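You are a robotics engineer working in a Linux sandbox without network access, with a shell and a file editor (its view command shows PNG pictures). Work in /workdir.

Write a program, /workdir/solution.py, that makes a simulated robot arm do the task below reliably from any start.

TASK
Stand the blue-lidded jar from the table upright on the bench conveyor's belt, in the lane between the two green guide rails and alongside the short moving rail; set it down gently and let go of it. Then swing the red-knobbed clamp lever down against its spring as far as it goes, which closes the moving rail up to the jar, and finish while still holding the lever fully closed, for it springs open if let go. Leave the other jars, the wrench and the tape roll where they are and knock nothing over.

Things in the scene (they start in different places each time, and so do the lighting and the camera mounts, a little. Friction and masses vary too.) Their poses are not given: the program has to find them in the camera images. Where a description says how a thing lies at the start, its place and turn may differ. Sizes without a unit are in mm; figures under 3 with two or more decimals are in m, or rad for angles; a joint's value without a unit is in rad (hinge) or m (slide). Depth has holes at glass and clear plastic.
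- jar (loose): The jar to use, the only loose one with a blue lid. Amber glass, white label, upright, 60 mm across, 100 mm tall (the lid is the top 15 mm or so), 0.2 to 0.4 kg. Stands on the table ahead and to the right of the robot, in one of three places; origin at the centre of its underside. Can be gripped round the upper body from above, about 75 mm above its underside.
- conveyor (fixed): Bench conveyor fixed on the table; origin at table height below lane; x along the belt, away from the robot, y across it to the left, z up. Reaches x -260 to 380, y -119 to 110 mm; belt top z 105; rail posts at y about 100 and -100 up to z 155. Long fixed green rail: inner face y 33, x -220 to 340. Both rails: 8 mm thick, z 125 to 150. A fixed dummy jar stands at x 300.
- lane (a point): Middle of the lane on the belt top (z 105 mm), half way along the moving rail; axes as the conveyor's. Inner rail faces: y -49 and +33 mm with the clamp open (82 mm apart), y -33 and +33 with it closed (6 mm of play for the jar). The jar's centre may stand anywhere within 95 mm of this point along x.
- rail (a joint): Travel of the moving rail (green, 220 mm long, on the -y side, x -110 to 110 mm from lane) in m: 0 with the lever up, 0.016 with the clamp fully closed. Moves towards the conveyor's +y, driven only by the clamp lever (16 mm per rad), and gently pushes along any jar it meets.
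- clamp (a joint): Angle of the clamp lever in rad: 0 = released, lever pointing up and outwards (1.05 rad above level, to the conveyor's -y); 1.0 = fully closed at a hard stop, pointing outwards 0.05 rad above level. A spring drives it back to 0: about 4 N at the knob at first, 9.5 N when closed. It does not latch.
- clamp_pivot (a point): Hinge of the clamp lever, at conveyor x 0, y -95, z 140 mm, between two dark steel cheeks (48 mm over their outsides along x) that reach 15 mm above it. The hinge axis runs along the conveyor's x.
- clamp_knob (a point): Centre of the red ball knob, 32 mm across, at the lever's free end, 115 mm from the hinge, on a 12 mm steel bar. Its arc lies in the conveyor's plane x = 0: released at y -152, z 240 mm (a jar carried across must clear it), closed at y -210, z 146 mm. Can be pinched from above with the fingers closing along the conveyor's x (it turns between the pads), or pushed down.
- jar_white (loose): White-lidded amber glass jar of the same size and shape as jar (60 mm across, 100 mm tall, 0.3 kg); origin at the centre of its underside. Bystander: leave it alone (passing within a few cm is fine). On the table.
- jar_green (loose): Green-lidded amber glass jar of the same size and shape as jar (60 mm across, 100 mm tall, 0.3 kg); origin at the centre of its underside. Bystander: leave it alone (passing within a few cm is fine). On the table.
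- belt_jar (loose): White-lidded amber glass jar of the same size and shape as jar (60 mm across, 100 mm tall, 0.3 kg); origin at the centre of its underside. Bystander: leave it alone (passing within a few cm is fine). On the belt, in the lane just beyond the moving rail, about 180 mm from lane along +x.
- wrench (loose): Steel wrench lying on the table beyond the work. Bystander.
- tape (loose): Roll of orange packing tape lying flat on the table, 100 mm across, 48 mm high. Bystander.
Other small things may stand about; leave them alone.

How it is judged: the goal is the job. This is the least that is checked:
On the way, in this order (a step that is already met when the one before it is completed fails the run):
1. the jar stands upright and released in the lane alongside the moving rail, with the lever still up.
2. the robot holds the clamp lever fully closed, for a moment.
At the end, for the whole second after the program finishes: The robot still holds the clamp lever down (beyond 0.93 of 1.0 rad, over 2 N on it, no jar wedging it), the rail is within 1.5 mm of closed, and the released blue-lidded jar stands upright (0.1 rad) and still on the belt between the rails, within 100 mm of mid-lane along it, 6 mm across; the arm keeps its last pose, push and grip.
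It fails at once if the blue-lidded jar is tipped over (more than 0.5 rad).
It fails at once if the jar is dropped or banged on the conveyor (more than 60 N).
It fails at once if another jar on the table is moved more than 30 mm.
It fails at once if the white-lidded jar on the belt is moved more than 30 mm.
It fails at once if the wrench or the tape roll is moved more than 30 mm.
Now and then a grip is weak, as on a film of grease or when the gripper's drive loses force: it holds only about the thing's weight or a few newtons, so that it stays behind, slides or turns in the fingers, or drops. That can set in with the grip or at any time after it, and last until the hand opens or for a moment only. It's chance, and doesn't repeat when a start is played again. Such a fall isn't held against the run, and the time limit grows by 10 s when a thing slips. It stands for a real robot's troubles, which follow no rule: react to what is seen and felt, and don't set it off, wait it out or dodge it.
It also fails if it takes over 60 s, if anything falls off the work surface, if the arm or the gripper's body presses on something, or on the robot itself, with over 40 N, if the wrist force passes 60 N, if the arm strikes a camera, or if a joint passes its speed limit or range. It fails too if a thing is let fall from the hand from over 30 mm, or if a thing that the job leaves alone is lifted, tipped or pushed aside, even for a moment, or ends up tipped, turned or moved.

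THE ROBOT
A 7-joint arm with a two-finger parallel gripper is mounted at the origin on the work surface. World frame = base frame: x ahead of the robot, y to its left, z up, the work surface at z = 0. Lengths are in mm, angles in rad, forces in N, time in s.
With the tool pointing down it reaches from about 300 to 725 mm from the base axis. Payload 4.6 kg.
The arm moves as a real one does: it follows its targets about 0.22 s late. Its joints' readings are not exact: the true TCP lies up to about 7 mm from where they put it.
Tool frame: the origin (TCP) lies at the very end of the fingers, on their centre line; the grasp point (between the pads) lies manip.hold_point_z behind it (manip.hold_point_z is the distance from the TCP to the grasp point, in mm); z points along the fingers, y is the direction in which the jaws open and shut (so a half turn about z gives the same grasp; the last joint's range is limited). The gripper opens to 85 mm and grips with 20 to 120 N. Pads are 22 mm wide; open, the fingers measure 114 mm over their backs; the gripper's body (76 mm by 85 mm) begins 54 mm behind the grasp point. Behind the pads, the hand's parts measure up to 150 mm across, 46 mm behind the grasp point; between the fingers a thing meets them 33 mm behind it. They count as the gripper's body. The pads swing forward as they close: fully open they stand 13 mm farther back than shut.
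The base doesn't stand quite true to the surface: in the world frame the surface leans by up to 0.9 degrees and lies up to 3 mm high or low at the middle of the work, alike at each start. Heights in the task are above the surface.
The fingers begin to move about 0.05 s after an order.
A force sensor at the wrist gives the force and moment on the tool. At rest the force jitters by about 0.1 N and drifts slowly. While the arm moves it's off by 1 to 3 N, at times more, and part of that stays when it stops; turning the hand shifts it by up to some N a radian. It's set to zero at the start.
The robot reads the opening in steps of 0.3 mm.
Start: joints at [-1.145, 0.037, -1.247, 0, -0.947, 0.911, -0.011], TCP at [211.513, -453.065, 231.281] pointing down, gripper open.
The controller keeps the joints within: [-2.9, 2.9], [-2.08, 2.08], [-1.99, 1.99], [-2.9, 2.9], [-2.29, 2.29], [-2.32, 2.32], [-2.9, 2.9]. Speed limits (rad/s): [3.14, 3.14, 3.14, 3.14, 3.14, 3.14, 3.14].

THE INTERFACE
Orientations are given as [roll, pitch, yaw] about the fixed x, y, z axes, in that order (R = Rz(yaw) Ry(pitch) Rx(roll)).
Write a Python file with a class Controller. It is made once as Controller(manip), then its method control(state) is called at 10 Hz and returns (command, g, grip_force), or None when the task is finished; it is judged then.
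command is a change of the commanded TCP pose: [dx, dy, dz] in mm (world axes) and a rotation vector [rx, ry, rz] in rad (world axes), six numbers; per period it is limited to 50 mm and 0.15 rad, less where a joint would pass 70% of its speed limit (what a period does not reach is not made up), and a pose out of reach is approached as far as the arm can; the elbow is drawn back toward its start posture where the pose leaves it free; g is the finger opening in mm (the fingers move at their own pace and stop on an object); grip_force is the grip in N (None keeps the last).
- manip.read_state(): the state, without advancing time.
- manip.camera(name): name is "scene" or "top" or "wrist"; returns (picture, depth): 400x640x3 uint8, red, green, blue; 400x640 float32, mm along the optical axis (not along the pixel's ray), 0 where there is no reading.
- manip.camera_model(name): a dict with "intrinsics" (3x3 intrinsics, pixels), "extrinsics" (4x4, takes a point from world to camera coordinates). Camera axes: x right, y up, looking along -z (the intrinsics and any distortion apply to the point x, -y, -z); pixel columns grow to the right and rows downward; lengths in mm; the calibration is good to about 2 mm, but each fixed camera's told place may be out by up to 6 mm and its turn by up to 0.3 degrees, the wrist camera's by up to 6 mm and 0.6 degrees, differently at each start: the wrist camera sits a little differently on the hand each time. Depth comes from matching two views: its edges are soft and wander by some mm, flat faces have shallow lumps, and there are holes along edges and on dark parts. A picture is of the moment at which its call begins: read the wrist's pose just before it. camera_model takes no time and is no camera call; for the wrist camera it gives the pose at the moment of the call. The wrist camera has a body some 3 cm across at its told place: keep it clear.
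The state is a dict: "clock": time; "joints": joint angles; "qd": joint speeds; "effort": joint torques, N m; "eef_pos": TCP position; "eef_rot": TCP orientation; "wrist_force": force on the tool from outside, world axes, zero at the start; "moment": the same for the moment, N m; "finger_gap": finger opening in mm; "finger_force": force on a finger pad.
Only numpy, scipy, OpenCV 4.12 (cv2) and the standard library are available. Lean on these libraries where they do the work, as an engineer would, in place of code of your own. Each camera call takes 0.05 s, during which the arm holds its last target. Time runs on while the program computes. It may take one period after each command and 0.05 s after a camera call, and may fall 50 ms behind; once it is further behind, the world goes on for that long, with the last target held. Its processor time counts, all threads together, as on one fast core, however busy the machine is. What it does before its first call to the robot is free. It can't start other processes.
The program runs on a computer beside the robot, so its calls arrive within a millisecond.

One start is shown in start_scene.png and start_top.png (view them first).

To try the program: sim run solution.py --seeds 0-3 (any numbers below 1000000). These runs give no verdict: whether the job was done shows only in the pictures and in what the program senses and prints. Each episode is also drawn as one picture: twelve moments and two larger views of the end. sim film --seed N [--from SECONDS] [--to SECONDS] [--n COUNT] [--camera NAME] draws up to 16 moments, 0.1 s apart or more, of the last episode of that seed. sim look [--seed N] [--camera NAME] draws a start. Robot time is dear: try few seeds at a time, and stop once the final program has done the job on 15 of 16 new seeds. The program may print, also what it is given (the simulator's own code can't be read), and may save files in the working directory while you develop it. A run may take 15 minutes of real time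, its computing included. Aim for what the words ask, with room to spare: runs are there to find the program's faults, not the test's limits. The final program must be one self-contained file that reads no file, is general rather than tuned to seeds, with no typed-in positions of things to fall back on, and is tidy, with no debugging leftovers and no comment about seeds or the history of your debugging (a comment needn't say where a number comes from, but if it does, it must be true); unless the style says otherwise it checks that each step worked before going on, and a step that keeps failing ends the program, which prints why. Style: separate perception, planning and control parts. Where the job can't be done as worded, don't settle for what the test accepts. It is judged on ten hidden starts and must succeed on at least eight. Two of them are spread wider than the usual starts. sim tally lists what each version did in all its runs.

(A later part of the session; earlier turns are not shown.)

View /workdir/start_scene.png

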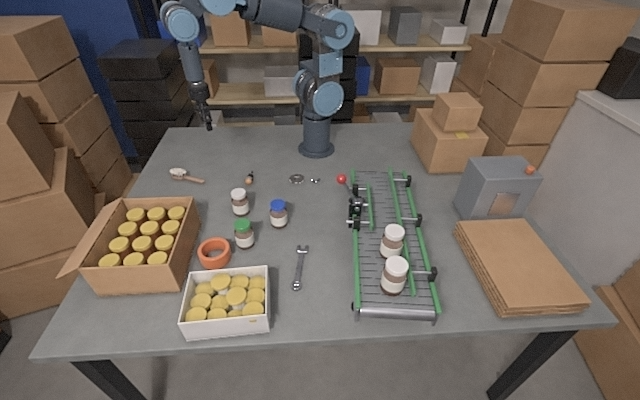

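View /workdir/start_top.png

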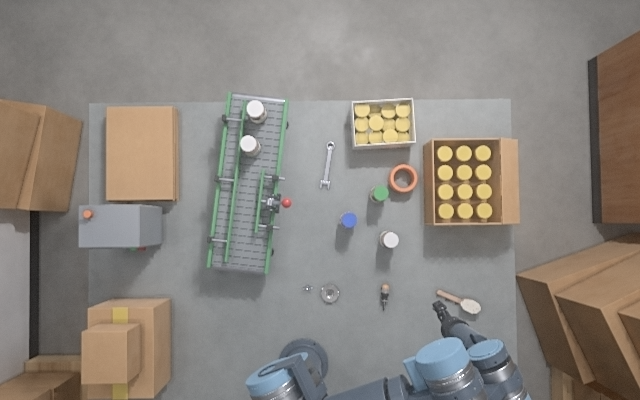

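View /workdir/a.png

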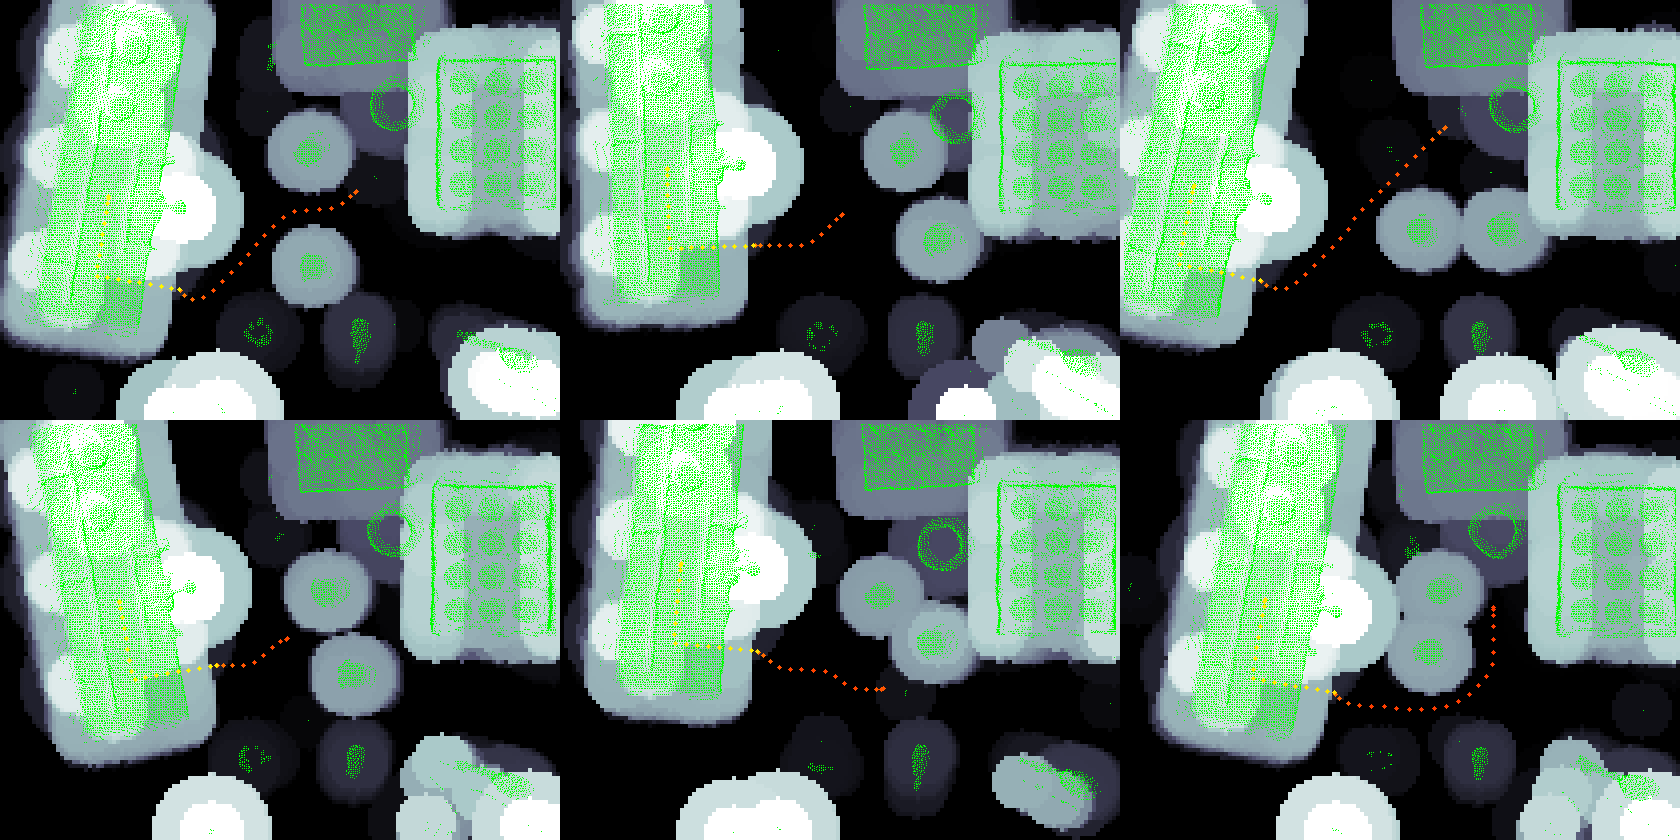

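```bash
cd /workdir; cat > ed.py <<'E'
def ed(*pairs):
    s=open('/workdir/solution.py').read()
    for a,b in pairs:
        assert s.count(a)==1,(s.count(a),a)
        s=s.replace(a,b)
    open('/workdir/solution.py','w').write(s)
E
python3 - <<'E'
from ed import ed
ed(('''    yaw: float

    @property
    def rot(self):
        return Rotation.from_euler("z", self.yaw)
''','''    yaw: float
    normal: np.ndarray          # of the table, which leans a little

    @property
    def rot(self):
        return Rotation.from_rotvec(np.cross(UP, self.normal)) * Rotation.from_euler("z", self.yaw)
'''),
('''    @classmethod
    def from_knob(cls, knob, yaw):
        return cls(knob - Rotation.from_euler("z", yaw).apply(knob_in_conveyor(0.0)), yaw)
''','''    def shifted(self, offset):
        return Conveyor(self.origin + offset, self.yaw, self.normal)

    def with_knob_at(self, knob):
        return self.shifted(knob - self.to_world(knob_in_conveyor(0.0)))
'''),
('def find_conveyor(view):','def find_conveyor(view, table):'),
('Conveyor.from_knob(knob, max(np.arange(-0.9, 0.9, 0.01), key=sharpness))','Conveyor(np.zeros(3), max(np.arange(-0.9, 0.9, 0.01), key=sharpness), table[1]).with_knob_at(knob)'),
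('''    x, y, _ = rough.to_local(view.on_plane(green[np.abs(green[:, 2] - top[2]) < 7], top, UP)).T
''','''    green = green[np.abs((green - top) @ rough.normal) < 7]
    x, y, _ = rough.to_local(view.on_plane(green, top, rough.normal)).T
'''),
('rough.yaw + np.arctan(slope))','rough.yaw + np.arctan(slope), rough.normal)'),
('find_conveyor(view), find','find_conveyor(view, table), find'),
('Conveyor.from_knob(knob, self.conveyor.yaw)','self.conveyor.with_knob_at(knob)'),
('STAGING_Y = -175.0','STAGING_Y = -185.0'),
('''        belt = conveyor.origin[2] + BELT_Z
''','''        belt = conveyor.to_world(BELT_Z * UP)
'''),
('Returns the height of the ground there,','Returns a point of the surface to set it on,'),
('return underside[2]','return underside'),
('gap = arm.pos[2] - hang - ground','gap = (arm.pos - ground) @ self.conveyor.normal - hang'),
)
E
cat > dev.py <<'E'
import sys,pickle,numpy as np
sys.path.insert(0,'/workdir')
import solution as S
np.set_printoptions(precision=1,suppress=True,linewidth=170)
class Controller(S.Controller):
    def __init__(s,m):
        super().__init__(m);s.log=[];s.ph=None
    def phase(s):
        g=s.job;n=[]
        while g is not None and hasattr(g,'gi_code'): n.append(g.gi_code.co_name);g=g.gi_yieldfrom
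        return [x for x in n[1:] if x not in('wait','move','settle','observe')]
    def held_lid(s):
        s.h=super().held_lid();return s.h
    def control(s,st):
        s.h=0
        r=super().control(st);ph=s.phase();k=None
        if ph!=s.ph: print(f"{st['clock']:.1f}",ph[-1:],st['eef_pos'],st['wrist_force'],round(st['finger_gap'],1))
        if r is None or ('push_lever' in ph and len(s.log)%4==0):
            v=s.look();k=S.find_knob(v,v.tcp+v.tool.apply([0,0,25]))
            if k is not None:k=v.tool.inv().apply(k-v.tcp)
            print('  knob in tool',k,st['eef_pos'],st['wrist_force'],st['finger_gap'])
        s.ph=ph;s.log.append((st,ph,s.arm.pos,(s.h.centre,s.h.tilt) if s.h else s.h))
        if r is None:
            pickle.dump(s.log,open(f'/workdir/data/log{int(s.conveyor.origin[0])}_{int(s.conveyor.origin[1])}.pkl','wb'));print(s.conveyor)
        return r
_s=S.stands_in_lane
def f(c,l): print('  lid',c.to_local(l.centre),round(l.tilt,3));return _s(c,l)
S.stands_in_lane=f
E
sim run dev.py --seeds 3-4
```

```text
seed 3: ran (31.4 s)
  peaks (forces smoothed over 0.04 s; joint_speed as a share of its limit): {'wrist_N': 24.51, 'joint_speed': 0.31}
  printed:
    0.0 ['travel'] [ 211.5 -452.9  231. ] [0. 0. 0.] 85.4
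    6.5 ['reach_for'] [ 506.6 -149.4  138.6] [ 0.  -0.4  0. ] 84.9
    8.0 ['set_fingers'] [ 510.2 -146.5   58.4] [ 0.1 -0.3 -0.1] 84.9
    8.4 ['carry'] [ 510.8 -146.7   58.7] [-2.4  0.2 22.1] 57.1
    14.7 ['set_down'] [600.8 208.5 223.3] [ 0.4 -0.7 -2.5] 56.9
    17.1 ['set_fingers'] [604.9 208.1 167.8] [-2.1 -1.4 12.1] 56.9
    17.6 ['find_jar_again'] [604.6 208.  167.9] [ 0.1 -0.4 -0.2] 84.9
      lid [  0.7  -7.4 205.2] 0.02
    18.9 ['close_clamp'] [604.5 208.  247.6] [ 0.  -0.2 -0.3] 84.9
    20.7 ['push_lever'] [608.8 103.7 289. ] [ 0.1 -0.4 -0.3] 0.0
      knob in tool [ 2.1  3.6 61.6] [608.8 103.7 289. ] [ 0.1 -0.4 -0.3] 0.0
      knob in tool [ 1.8  3.8 57.2] [609.  100.8 285.6] [ 0.8  0.1 -0.1] 0.0
      knob in tool [ 2.1  1.3 31.3] [607.   84.  265.7] [ 0.1 -0.5 -0.5] 0.0
      knob in tool [ 2.   0.4 21.2] [606.4  77.6 258.1] [ 0.2 -0.3 -0.3] 0.0
      knob in tool [ 2.2  0.5 20.1] [606.4  76.8 257.1] [ 0.5 -0.5 -0.2] 0.0
      knob in tool [ 2.4  0.5 17.6] [606.5  74.5 254.7] [-0.4  0.9  5.6] 0.0
      knob in tool [ 2.4  0.5 17.7] [606.6  72.1 253.7] [-0.9  1.4  6. ] 0.0
      knob in tool [ 1.7  0.5 17.5] [607.1  60.3 247.6] [-0.7  1.3  7.1] 0.0
      knob in tool [ 0.8  0.5 17.4] [607.7  43.9 236.1] [-0.5  0.8  6.6] 0.0
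      knob in tool [-0.2  0.5 17.2] [608.2  29.4 221.9] [-0.9  0.1  7.5] 0.0
      knob in tool [-0.8  0.5 17.4] [608.6  17.5 205.5] [ 0.  -0.3  7.7] 0.0
      knob in tool [-1.2  0.5 17.7] [608.9   8.7 187.6] [-0.8 -2.3  8.8] 0.0
      knob in tool [-1.6  0.5 17.8] [609.    4.4 174.9] [-0.6 -2.1  9. ] 0.0
      knob in tool [-1.6  0.5 17.8] [609.    3.8 172.8] [-1.1 -1.4  8.9] 0.0
      knob in tool [-2.   0.5 17.4] [609.    3.7 172.2] [-1.7 -1.3  8.8] 0.0
      knob in tool [-2.   0.5 17.5] [609.    3.3 170.8] [-1.8 -1.3  8.3] 0.0
      knob in tool [-2.   0.5 17.6] [609.    3.  169.5] [-1.8 -1.6  8.6] 0.0
      knob in tool [-2.1  0.5 17.6] [609.    2.7 168.1] [-1.8 -1.9  8.8] 0.0
      knob in tool [-2.1  0.5 17.7] [609.1   2.4 166.7] [-1.9 -2.1  9.1] 0.0
      knob in tool [-2.3  0.5 17.4] [609.1   2.2 165.5] [-2.7 -2.1 13.1] 0.0
      knob in tool [-2.3  0.5 17.3] [609.2   2.2 165.1] [-5.  -2.  21.5] 0.0
    The jar stands in the lane and the lever is held against its stop.
    30.0 [] [609.2   2.2 165. ] [-5.1 -2.3 22.4] 0.0
      knob in tool [-2.1  0.5 17.5] [609.2   2.2 165. ] [-5.1 -2.3 22.4] 0.0
    Conveyor(origin=array([603.4, 216.4,   5. ]), yaw=np.float64(0.03832414004006576), normal=array([ 0., -0.,  1.]))
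seed 4: ran (33.05 s)
  peaks (forces smoothed over 0.04 s; joint_speed as a share of its limit): {'wrist_N': 26.11, 'joint_speed': 0.34}
  printed:
    0.0 ['travel'] [ 211.5 -452.9  231. ] [0. 0. 0.] 85.4
    6.3 ['reach_for'] [ 560.2 -330.6  126.3] [-0.6  1.1  0. ] 84.9
    8.0 ['set_fingers'] [ 568.8 -335.6   57.5] [-0.4  1.5  0. ] 84.9
    8.4 ['carry'] [ 568.8 -335.6   57.7] [0.1 1.1 7.8] 56.9
    16.3 ['set_down'] [583.  124.8 223.2] [-0.3  0.9 -2.7] 56.9
    18.8 ['set_fingers'] [587.2 123.9 167. ] [-3.7  0.1 16.9] 56.9
    19.2 ['find_jar_again'] [587.  123.8 166.9] [-0.3  1.   0.2] 84.9
      lid [  0.5  -7.6 205.2] 0.018
    20.6 ['close_clamp'] [586.6 123.7 246.9] [-0.4  1.3  0. ] 84.9
    22.4 ['push_lever'] [571.3  20.4 288.7] [ 0.   2.4 -0.1] 0.0
      knob in tool [ 2.2  5.3 61.6] [571.   20.2 288.6] [-0.   2.5  0.1] 0.0
      knob in tool [ 2.   4.3 52.1] [569.2  14.4 281.4] [ 0.1  2.3 -0.2] 0.0
      knob in tool [ 2.2  1.3 26.6] [563.2  -1.6 261.7] [-0.3  1.9 -0.4] 0.0
      knob in tool [ 2.3  0.7 21.5] [562.   -4.7 257.8] [-0.1  2.   0.1] 0.0
      knob in tool [ 2.4  0.6 19.6] [561.8  -6.1 256.2] [-0.3  2.3  0.1] 0.0
      knob in tool [ 2.3  0.7 16.8] [561.6  -7.8 254.2] [-0.5  4.6  3.8] 0.0
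      knob in tool [ 2.2  0.7 16.9] [560.9 -11.9 252.3] [-0.8  4.4  5.5] 0.0
      knob in tool [ 1.4  0.7 16.8] [558.6 -25.9 244.6] [-1.7  3.   6.2] 0.0
      knob in tool [ 1.   0.8 17.3] [556.  -41.8 232.4] [-2.4  2.4  8.1] 0.0
      knob in tool [ 0.1  0.8 17.1] [553.7 -55.6 217.6] [-2.8  0.9  8.9] 0.0
      knob in tool [-0.5  0.8 17.2] [551.8 -66.8 200.7] [-2.9 -0.5 10. ] 0.0
      knob in tool [-0.7  0.8 17.7] [550.4 -74.7 183. ] [-3.8 -4.3 10.3] 0.0
      knob in tool [-1.7  0.8 17.2] [549.9 -77.8 173.3] [-4.6 -4.5 10.6] 0.0
      knob in tool [-1.5  0.8 17.4] [549.9 -78.1 172.1] [-4.7 -4.1 10.1] 0.0
      knob in tool [-1.3  0.8 17.7] [549.8 -78.4 170.8] [-4.8 -4.3  9.9] 0.0
      knob in tool [-1.5  0.8 17.5] [549.7 -78.7 169.4] [-5.1 -4.4 10. ] 0.0
      knob in tool [-1.6  0.8 17.6] [549.7 -79.  168.1] [-4.8 -4.5 10.2] 0.0
      knob in tool [-1.6  0.8 17.6] [549.6 -79.3 166.7] [-5.1 -4.7 10.1] 0.0
      knob in tool [-1.6  0.8 17.6] [549.6 -79.6 165.4] [-4.9 -5.  10.2] 0.0
      knob in tool [-1.9  0.8 17.4] [549.6 -79.7 164.4] [-6.7 -5.1 17.3] 0.0
      knob in tool [-1.9  0.8 17.3] [549.6 -79.8 164.2] [-8.6 -4.6 23.5] 0.0
    The jar stands in the lane and the lever is held against its stop.
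    31.6 [] [549.6 -79.8 164.2] [-8.6 -4.5 23.9] 0.0
      knob in tool [-1.8  0.8 17.4] [549.6 -79.8 164.2] [-8.6 -4.5 23.9] 0.0
    Conveyor(origin=array([586.6, 132.5,   4.9]), yaw=np.float64(-0.1533606969468668), normal=array([ 0., -0.,  1.]))
seed 3 drawn, picture: /workdir/pics/film_9_3.png
seed 4 drawn, picture: /workdir/pics/film_9_4.png
2 run
```

View /workdir/pics/film_9_4.png

```bash
cd /workdir; cat > lg.py <<'E'
import sys,pickle,numpy as np
np.set_printoptions(precision=1,suppress=True,linewidth=200)
for st,ph,p,h in pickle.load(open(sys.argv[1],'rb')):
    if float(sys.argv[2])<=st['clock']<=float(sys.argv[3]): print(f"{st['clock']:.2f}",ph[-1:],st['eef_pos'],p,st['wrist_force'],f"{st['finger_gap']:.1f} {st['finger_force']:.1f}",h and f'{h[0]} {h[1]:.2f}')
E
python3 lg.py data/log586*.pkl 7.8 19.3
```

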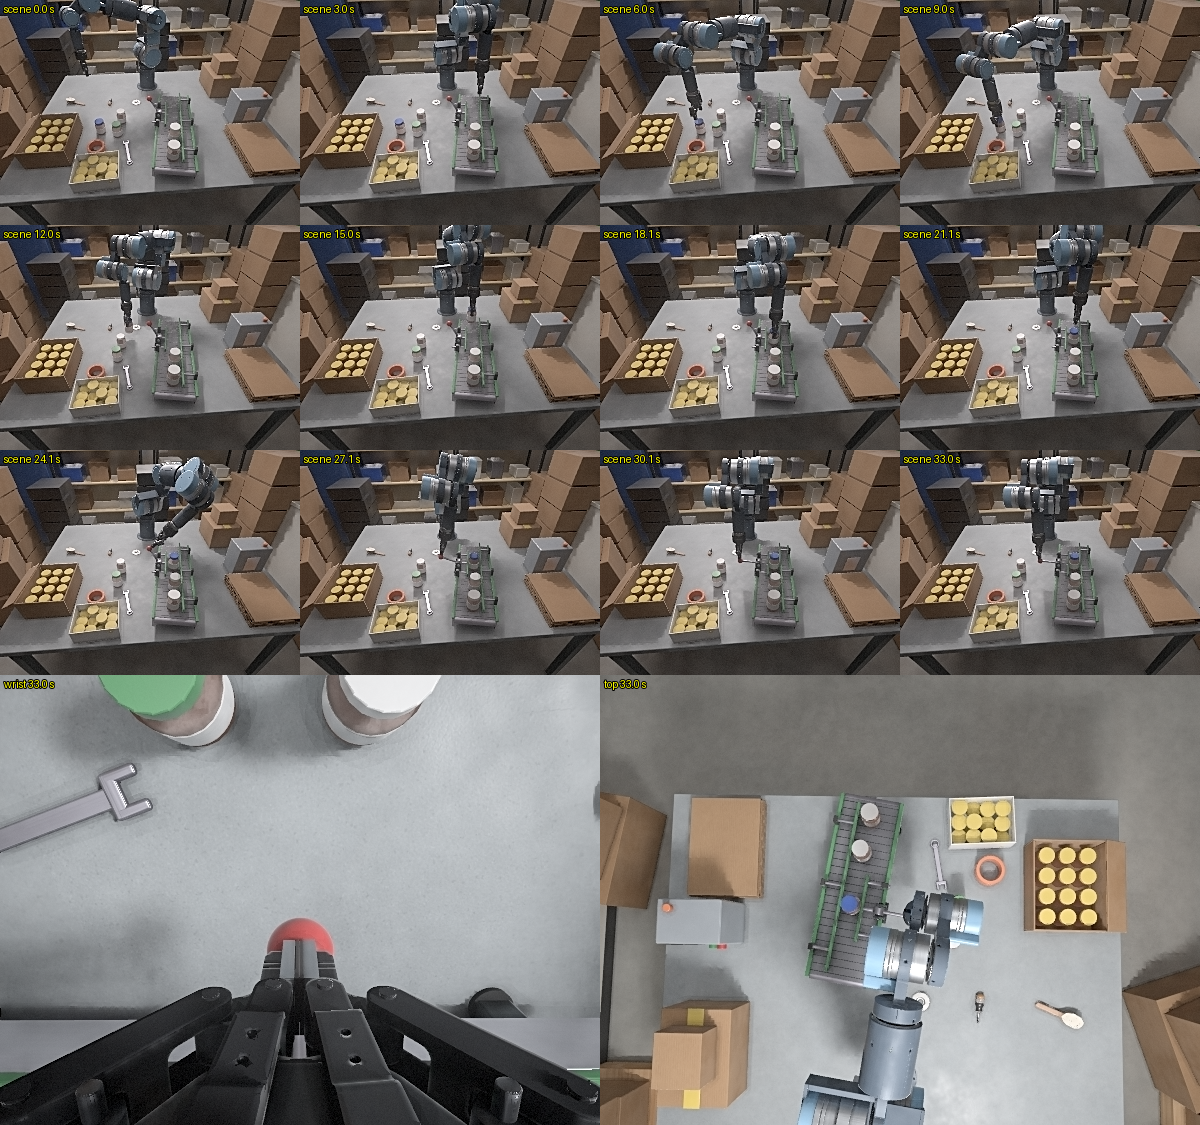

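```text
7.80 ['reach_for'] [ 568.8 -335.5   58.1] [ 568.4 -335.2   57.1] [-0.1  1.4  0. ] 84.9 0.0 0
7.90 ['reach_for'] [ 569.  -335.7   57.8] [ 568.4 -335.2   57.1] [ 0.   1.5 -0.1] 84.9 0.0 0
8.00 ['set_fingers'] [ 568.8 -335.6   57.5] [ 568.4 -335.2   57.1] [-0.4  1.5  0. ] 84.9 0.0 0
8.10 ['set_fingers'] [ 568.5 -335.4   57.2] [ 568.4 -335.2   57.1] [-0.3  1.2  0. ] 79.6 0.0 0
8.20 ['set_fingers'] [ 568.3 -335.3   57. ] [ 568.4 -335.2   57.1] [-0.2  1.2 -0.1] 65.7 0.0 0
8.30 ['set_fingers'] [ 568.9 -335.6   57.7] [ 568.4 -335.2   57.1] [-0.1  1.7  4.6] 56.9 64.9 0
8.40 ['carry'] [ 568.8 -335.6   57.7] [ 568.4 -335.2   58.8] [0.1 1.1 7.8] 56.9 65.2 0
8.50 ['carry'] [ 568.8 -335.6   57.7] [ 568.4 -335.2   65.2] [0.6 0.7 5.6] 56.9 65.0 [-0.2 -0.6 43. ] 0.01
8.65 ['carry'] [ 568.4 -335.3   57.8] [ 568.4 -335.2   76.3] [-0.2  1.3 -2.9] 56.9 64.1 [-0.3 -0.4 43. ] 0.01
8.80 ['carry'] [ 568.1 -335.1   61.4] [ 568.4 -335.2   89.1] [ 0.1  1.5 -3. ] 56.9 64.1 [-0.1 -0.5 42.9] 0.01
8.95 ['carry'] [ 568.4 -335.3   70.5] [ 568.4 -335.2  101.9] [ 0.2  1.7 -2.7] 56.9 64.1 [-0.3 -0.9 42.9] 0.01
9.10 ['carry'] [ 568.6 -335.4   82.3] [ 568.4 -335.2  112.9] [ 0.   1.1 -2.1] 56.9 64.1 [-0.3 -0.4 42.9] 0.01
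9.25 ['carry'] [ 568.7 -335.4   94.8] [ 568.4 -335.2  119.3] [ 0.1  0.9 -2.8] 56.9 64.2 [-0.  -0.6 43. ] 0.01
9.40 ['carry'] [ 568.7 -335.5  106.5] [ 568.4 -335.2  121.1] [-0.5  1.4 -2.5] 56.9 64.2 [-0.3 -0.7 43. ] 0.01
9.55 ['carry'] [ 568.6 -335.4  115. ] [ 565.2 -333.8  121.1] [ 0.   1.3 -1.9] 56.9 64.2 [-0.2 -0.5 43. ] 0.01
9.70 ['carry'] [ 568.5 -335.3  119.3] [ 553.1 -332.   120.8] [-0.3  1.2 -2.2] 56.9 64.2 [-0.3 -0.6 42.9] 0.01
9.85 ['carry'] [ 566.6 -334.3  121.5] [ 532.2 -332.   115.4] [ 0.   0.8 -2.4] 56.9 64.2 [-0.4 -0.5 42.9] 0.01
10.00 ['carry'] [ 558.6 -332.9  121.2] [ 507.8 -332.   109.5] [ 0.1  0.9 -1.9] 56.9 64.2 [-0.4 -0.9 42.9] 0.01
10.15 ['carry'] [ 542.7 -332.4  118.4] [ 482.9 -332.   107.8] [-0.4  1.4 -2.4] 56.9 64.2 [-0.3 -0.6 43. ] 0.01
10.30 ['carry'] [ 521.3 -332.4  113.6] [ 457.8 -331.3  108.1] [-0.1  1.5 -3.1] 56.9 64.2 [-0.2 -0.7 43. ] 0.01
10.45 ['carry'] [ 497.3 -332.4  110.4] [ 433.9 -324.5  108.3] [-0.1  1.6 -3. ] 56.9 64.2 [-0.5 -1.  43. ] 0.01
10.60 ['carry'] [ 472.6 -331.9  109.4] [ 414.  -309.3  108.5] [-0.2  0.5 -3.2] 56.9 64.2 [-0.2 -0.4 43. ] 0.01
10.75 ['carry'] [ 448.3 -327.7  109.3] [ 396.1 -291.7  108.6] [-0.2 -0.2 -3.3] 56.9 64.2 [-0.4 -0.9 43. ] 0.01
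10.90 ['carry'] [ 426.5 -316.9  109.5] [ 379.8 -272.7  108.8] [-1.2  0.8 -2.7] 56.9 64.2 [-0.3 -0.6 43. ] 0.01
11.05 ['carry'] [ 407.  -301.9  109.7] [ 368.1 -250.6  109. ] [-0.9  2.  -2.1] 56.9 64.2 [-0.2 -0.7 43. ] 0.01
11.20 ['carry'] [ 389.7 -284.   109.9] [ 364.3 -225.9  109.2] [-0.7  0.8 -2.9] 56.9 64.2 [-0.1 -0.6 43. ] 0.01
11.35 ['carry'] [ 375.8 -263.4  110. ] [ 364.  -200.8  109.4] [-1.6  0.8 -3.3] 56.9 64.2 [-0.6 -0.4 43. ] 0.01
11.50 ['carry'] [ 368.1 -240.3  110.1] [ 364.2 -175.7  109.6] [ 0.3  1.  -3.2] 56.9 64.2 [-0.3 -0.5 43. ] 0.01
11.65 ['carry'] [ 365.2 -215.9  110.1] [ 367.3 -150.9  109.8] [-0.2  1.1 -2.8] 56.9 64.2 [-0.3 -0.6 43. ] 0.01
11.80 ['carry'] [ 364.7 -190.9  110.2] [ 375.  -127.   110.1] [-0.1  0.8 -2.6] 56.9 64.2 [-0.3 -0.3 43. ] 0.01
11.95 ['carry'] [ 366.4 -166.1  110.4] [ 379.5 -102.4  110.3] [-0.9  0.7 -1.4] 56.9 64.2 [-0.3 -0.5 43. ] 0.01
12.10 ['carry'] [ 371.6 -142.   110.5] [380.3 -78.9 116.9] [-0.6  0.5 -2.4] 56.9 64.2 [-0.3 -0.7 43. ] 0.01
12.25 ['carry'] [ 376.8 -117.7  110.8] [384.1 -56.9 128.3] [ 0.2  1.9 -3.4] 56.9 64.2 [-0.4 -0.8 43. ] 0.01
12.40 ['carry'] [380.  -93.8 114.5] [393.4 -40.1 138.1] [ 0.2  0.1 -2.6] 56.9 64.2 [-0.2 -0.5 43. ] 0.01
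12.55 ['carry'] [382.4 -71.  122.2] [398.8 -29.  139. ] [-0.3  0.9 -3.1] 56.9 64.2 [-0.6 -0.3 43. ] 0.01
12.70 ['carry'] [388.5 -52.  132. ] [400.3 -25.9 139.1] [-0.4  1.7 -2.2] 56.9 64.2 [-0.  -0.7 43. ] 0.01
12.85 ['carry'] [395.  -37.6 137. ] [400.3 -25.9 142.1] [-0.3  1.7 -2.3] 56.9 64.2 [-0.3 -0.7 43. ] 0.01
13.00 ['carry'] [398.5 -29.8 138.6] [400.3 -25.9 153.2] [-0.1  1.6 -2.4] 56.9 64.2 [-0.6 -0.2 43. ] 0.01
13.15 ['carry'] [399.7 -27.1 141. ] [400.3 -25.9 172.3] [-0.5  1.2 -3.3] 56.9 64.2 [-0.6 -0.2 43. ] 0.01
13.30 ['carry'] [400.7 -26.4 148.4] [400.3 -25.9 194.4] [-0.4  1.7 -2.8] 56.9 64.2 [-0.6 -0.2 43. ] 0.01
13.45 ['carry'] [400.5 -26.2 163. ] [400.3 -25.9 216.6] [ 0.2  1.4 -2.6] 56.9 64.2 [-0.3 -0.7 43. ] 0.01
13.60 ['carry'] [400.8 -26.1 182.8] [402.8 -10.5 223.2] [-0.8  1.3 -3.3] 56.9 64.2 [-0.6 -0.2 43. ] 0.01
13.75 ['carry'] [401.  -25.7 204.3] [406.3  11.3 223.4] [-0.8 -0.3 -2.1] 56.9 64.2 [-0.3 -0.4 43. ] 0.01
13.90 ['carry'] [402.3 -17.1 217.3] [409.9  33.2 223.6] [-0.3  0.8 -2.3] 56.9 64.2 [-0.3 -0.3 43. ] 0.01
14.05 ['carry'] [404.3   0.1 221.7] [413.4  55.  223.7] [-0.6  1.3 -2.4] 56.9 64.2 [-0.6 -0.2 43. ] 0.01
14.20 ['carry'] [407.8  20.6 223.1] [417.   76.9 223.9] [-0.6  0.3 -2.2] 56.9 64.2 [ 0.  -0.5 43. ] 0.01
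14.35 ['carry'] [411.2  42.1 223.6] [420.5  98.7 224.1] [-0.8  0.9 -2.7] 56.9 64.2 [-0.5 -0.2 43. ] 0.01
14.50 ['carry'] [414.8  63.8 223.9] [424.1 120.6 224.2] [-0.5  0.  -1.3] 56.9 64.2 [-0.  -0.5 43. ] 0.01
14.65 ['carry'] [418.3  85.6 224.1] [427.6 142.4 224.4] [-0.4  1.1 -2.3] 56.9 64.2 [-0.2 -0.6 43. ] 0.01
14.80 ['carry'] [421.8 107.4 224.2] [444.5 146.  224.3] [-0.4  0.2 -2. ] 56.9 64.2 [-0.1 -0.9 43. ] 0.01
14.95 ['carry'] [425.7 128.8 224.5] [466.4 142.6 224.1] [-1.4  2.1 -2.5] 56.9 64.2 [-0.4 -0.8 43. ] 0.01
15.10 ['carry'] [437.  140.5 224.7] [488.2 139.2 224. ] [-1.   2.2 -2.8] 56.9 64.2 [-0.2 -0.6 43. ] 0.01
15.25 ['carry'] [454.7 143.2 224.6] [510.1 135.8 223.8] [-0.3  1.1 -2.1] 56.9 64.2 [-0.3 -0.6 43. ] 0.01
15.40 ['carry'] [475.5 141.5 224.5] [532.  132.4 223.6] [-0.   0.5 -2.6] 56.9 64.2 [-0.3 -0.4 43. ] 0.01
15.55 ['carry'] [497.1 138.6 224.3] [553.9 129.1 223.4] [-0.7  1.  -2.8] 56.9 64.2 [-0.2 -0.6 43. ] 0.01
15.70 ['carry'] [519.  135.3 224.1] [572.7 126.1 223.2] [-0.9  0.9 -2.2] 56.9 64.2 [-0.2 -0.6 43. ] 0.01
15.85 ['carry'] [540.8 132.  223.9] [583.7 124.4 223.2] [-0.5  1.  -2.3] 56.9 64.2 [-0.1 -0.5 43. ] 0.01
16.00 ['carry'] [560.9 128.8 223.6] [586.7 124.  223.1] [-0.4  0.4 -2.5] 56.9 64.2 [-0.  -0.6 43. ] 0.01
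16.15 ['carry'] [575.5 126.4 223.3] [586.7 124.  223.1] [-0.2  1.1 -2.3] 56.9 64.2 [-0.2 -0.4 43. ] 0.01
16.30 ['set_down'] [583.  124.8 223.2] [586.7 124.  205.1] [-0.3  0.9 -2.7] 56.9 64.2 [-0.2 -0.6 43. ] 0.01
16.45 ['set_down'] [585.6 124.2 223.1] [586.7 124.  189.3] [-0.8  1.3 -2.5] 56.9 64.2 [-0.2 -0.7 43. ] 0.01
16.60 ['set_down'] [586.7 124.  213.7] [586.7 124.  180.5] [-0.   0.  -2.3] 56.9 64.2 [-0.2 -0.6 42.9] 0.01
16.75 ['set_down'] [586.5 123.8 198.1] [586.7 124.  175.7] [-0.3  1.1 -2.8] 56.9 64.2 [-0.2 -0.4 42.9] 0.01
16.90 ['set_down'] [586.6 123.8 186.7] [586.7 124.  173.1] [-0.5  1.3 -2.2] 56.9 64.2 [-0.7 -0.8 42.9] 0.01
17.05 ['set_down'] [586.7 123.8 179.7] [586.7 124.  171.7] [ 0.1  1.5 -2.2] 56.9 64.2 [-0.1 -0.6 43. ] 0.01
17.20 ['set_down'] [586.8 123.8 175.5] [586.7 124.  170.8] [-0.4  1.4 -2.2] 56.9 64.2 [-0.2 -0.5 43. ] 0.01
17.35 ['set_down'] [586.8 123.8 173.2] [586.7 124.  170.1] [-0.3  1.4 -2.2] 56.9 64.2 [-0.2 -0.5 43. ] 0.01
17.50 ['set_down'] [586.8 123.8 171.9] [586.7 124.  169.4] [-0.2  1.4 -2.4] 56.9 64.2 [-0.3 -0.3 43. ] 0.01
17.65 ['set_down'] [586.8 123.8 171. ] [586.7 124.  168.7] [-0.3  1.3 -2.5] 56.9 64.2 [-0.7 -0.3 43. ] 0.01
17.80 ['set_down'] [586.8 123.8 170.3] [586.7 124.  168. ] [-0.4  1.3 -2.3] 56.9 64.2 [-0.2 -0.6 43. ] 0.01
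17.95 ['set_down'] [586.8 123.8 169.6] [586.7 124.  167.3] [-0.3  1.3 -2.3] 56.9 64.2 [-0.2 -0.7 43. ] 0.01
18.10 ['set_down'] [586.8 123.8 168.9] [586.7 124.  166.6] [-0.4  1.2 -2.3] 56.9 64.2 [-0.3 -0.4 43. ] 0.01
18.25 ['set_down'] [586.8 123.8 168.2] [586.7 124.  165.9] [-0.4  1.1 -2.6] 56.9 64.2 [-0.7 -0.3 42.9] 0.01
18.40 ['set_down'] [586.8 123.8 167.4] [586.7 124.  165.2] [-0.5  1.1 -2.3] 56.9 64.2 [-0.7 -0.3 43. ] 0.01
18.55 ['set_down'] [587.  123.8 167.1] [586.7 124.  167.1] [-2.1  0.1  8.5] 56.9 65.3 [-0.4 -0.9 43. ] 0.02
18.70 ['set_down'] [587.2 123.9 167. ] [586.7 124.  167.1] [-4.1  0.2 16.9] 56.9 66.2 0
18.80 ['set_fingers'] [587.2 123.9 167. ] [586.7 124.  167.1] [-3.7  0.1 16.9] 56.9 66.2 0
18.90 ['set_fingers'] [587.2 123.9 166.8] [586.7 124.  167.1] [-0.9  1.   0.2] 62.7 0.0 0
19.00 ['set_fingers'] [587.2 123.9 166.9] [586.7 124.  167.1] [-0.4  1.2  0.3] 76.6 0.0 0
19.10 ['set_fingers'] [587.  123.8 166.8] [586.7 124.  167.1] [-0.2  1.   0.4] 84.9 0.0 0
19.20 ['find_jar_again'] [587.  123.8 166.9] [586.7 124.  168.2] [-0.3  1.   0.2] 84.9 0.0 0
19.30 ['find_jar_again'] [587.  123.8 167.1] [586.7 124.  172.6] [-0.2  1.1  0. ] 84.9 0.0 0
```

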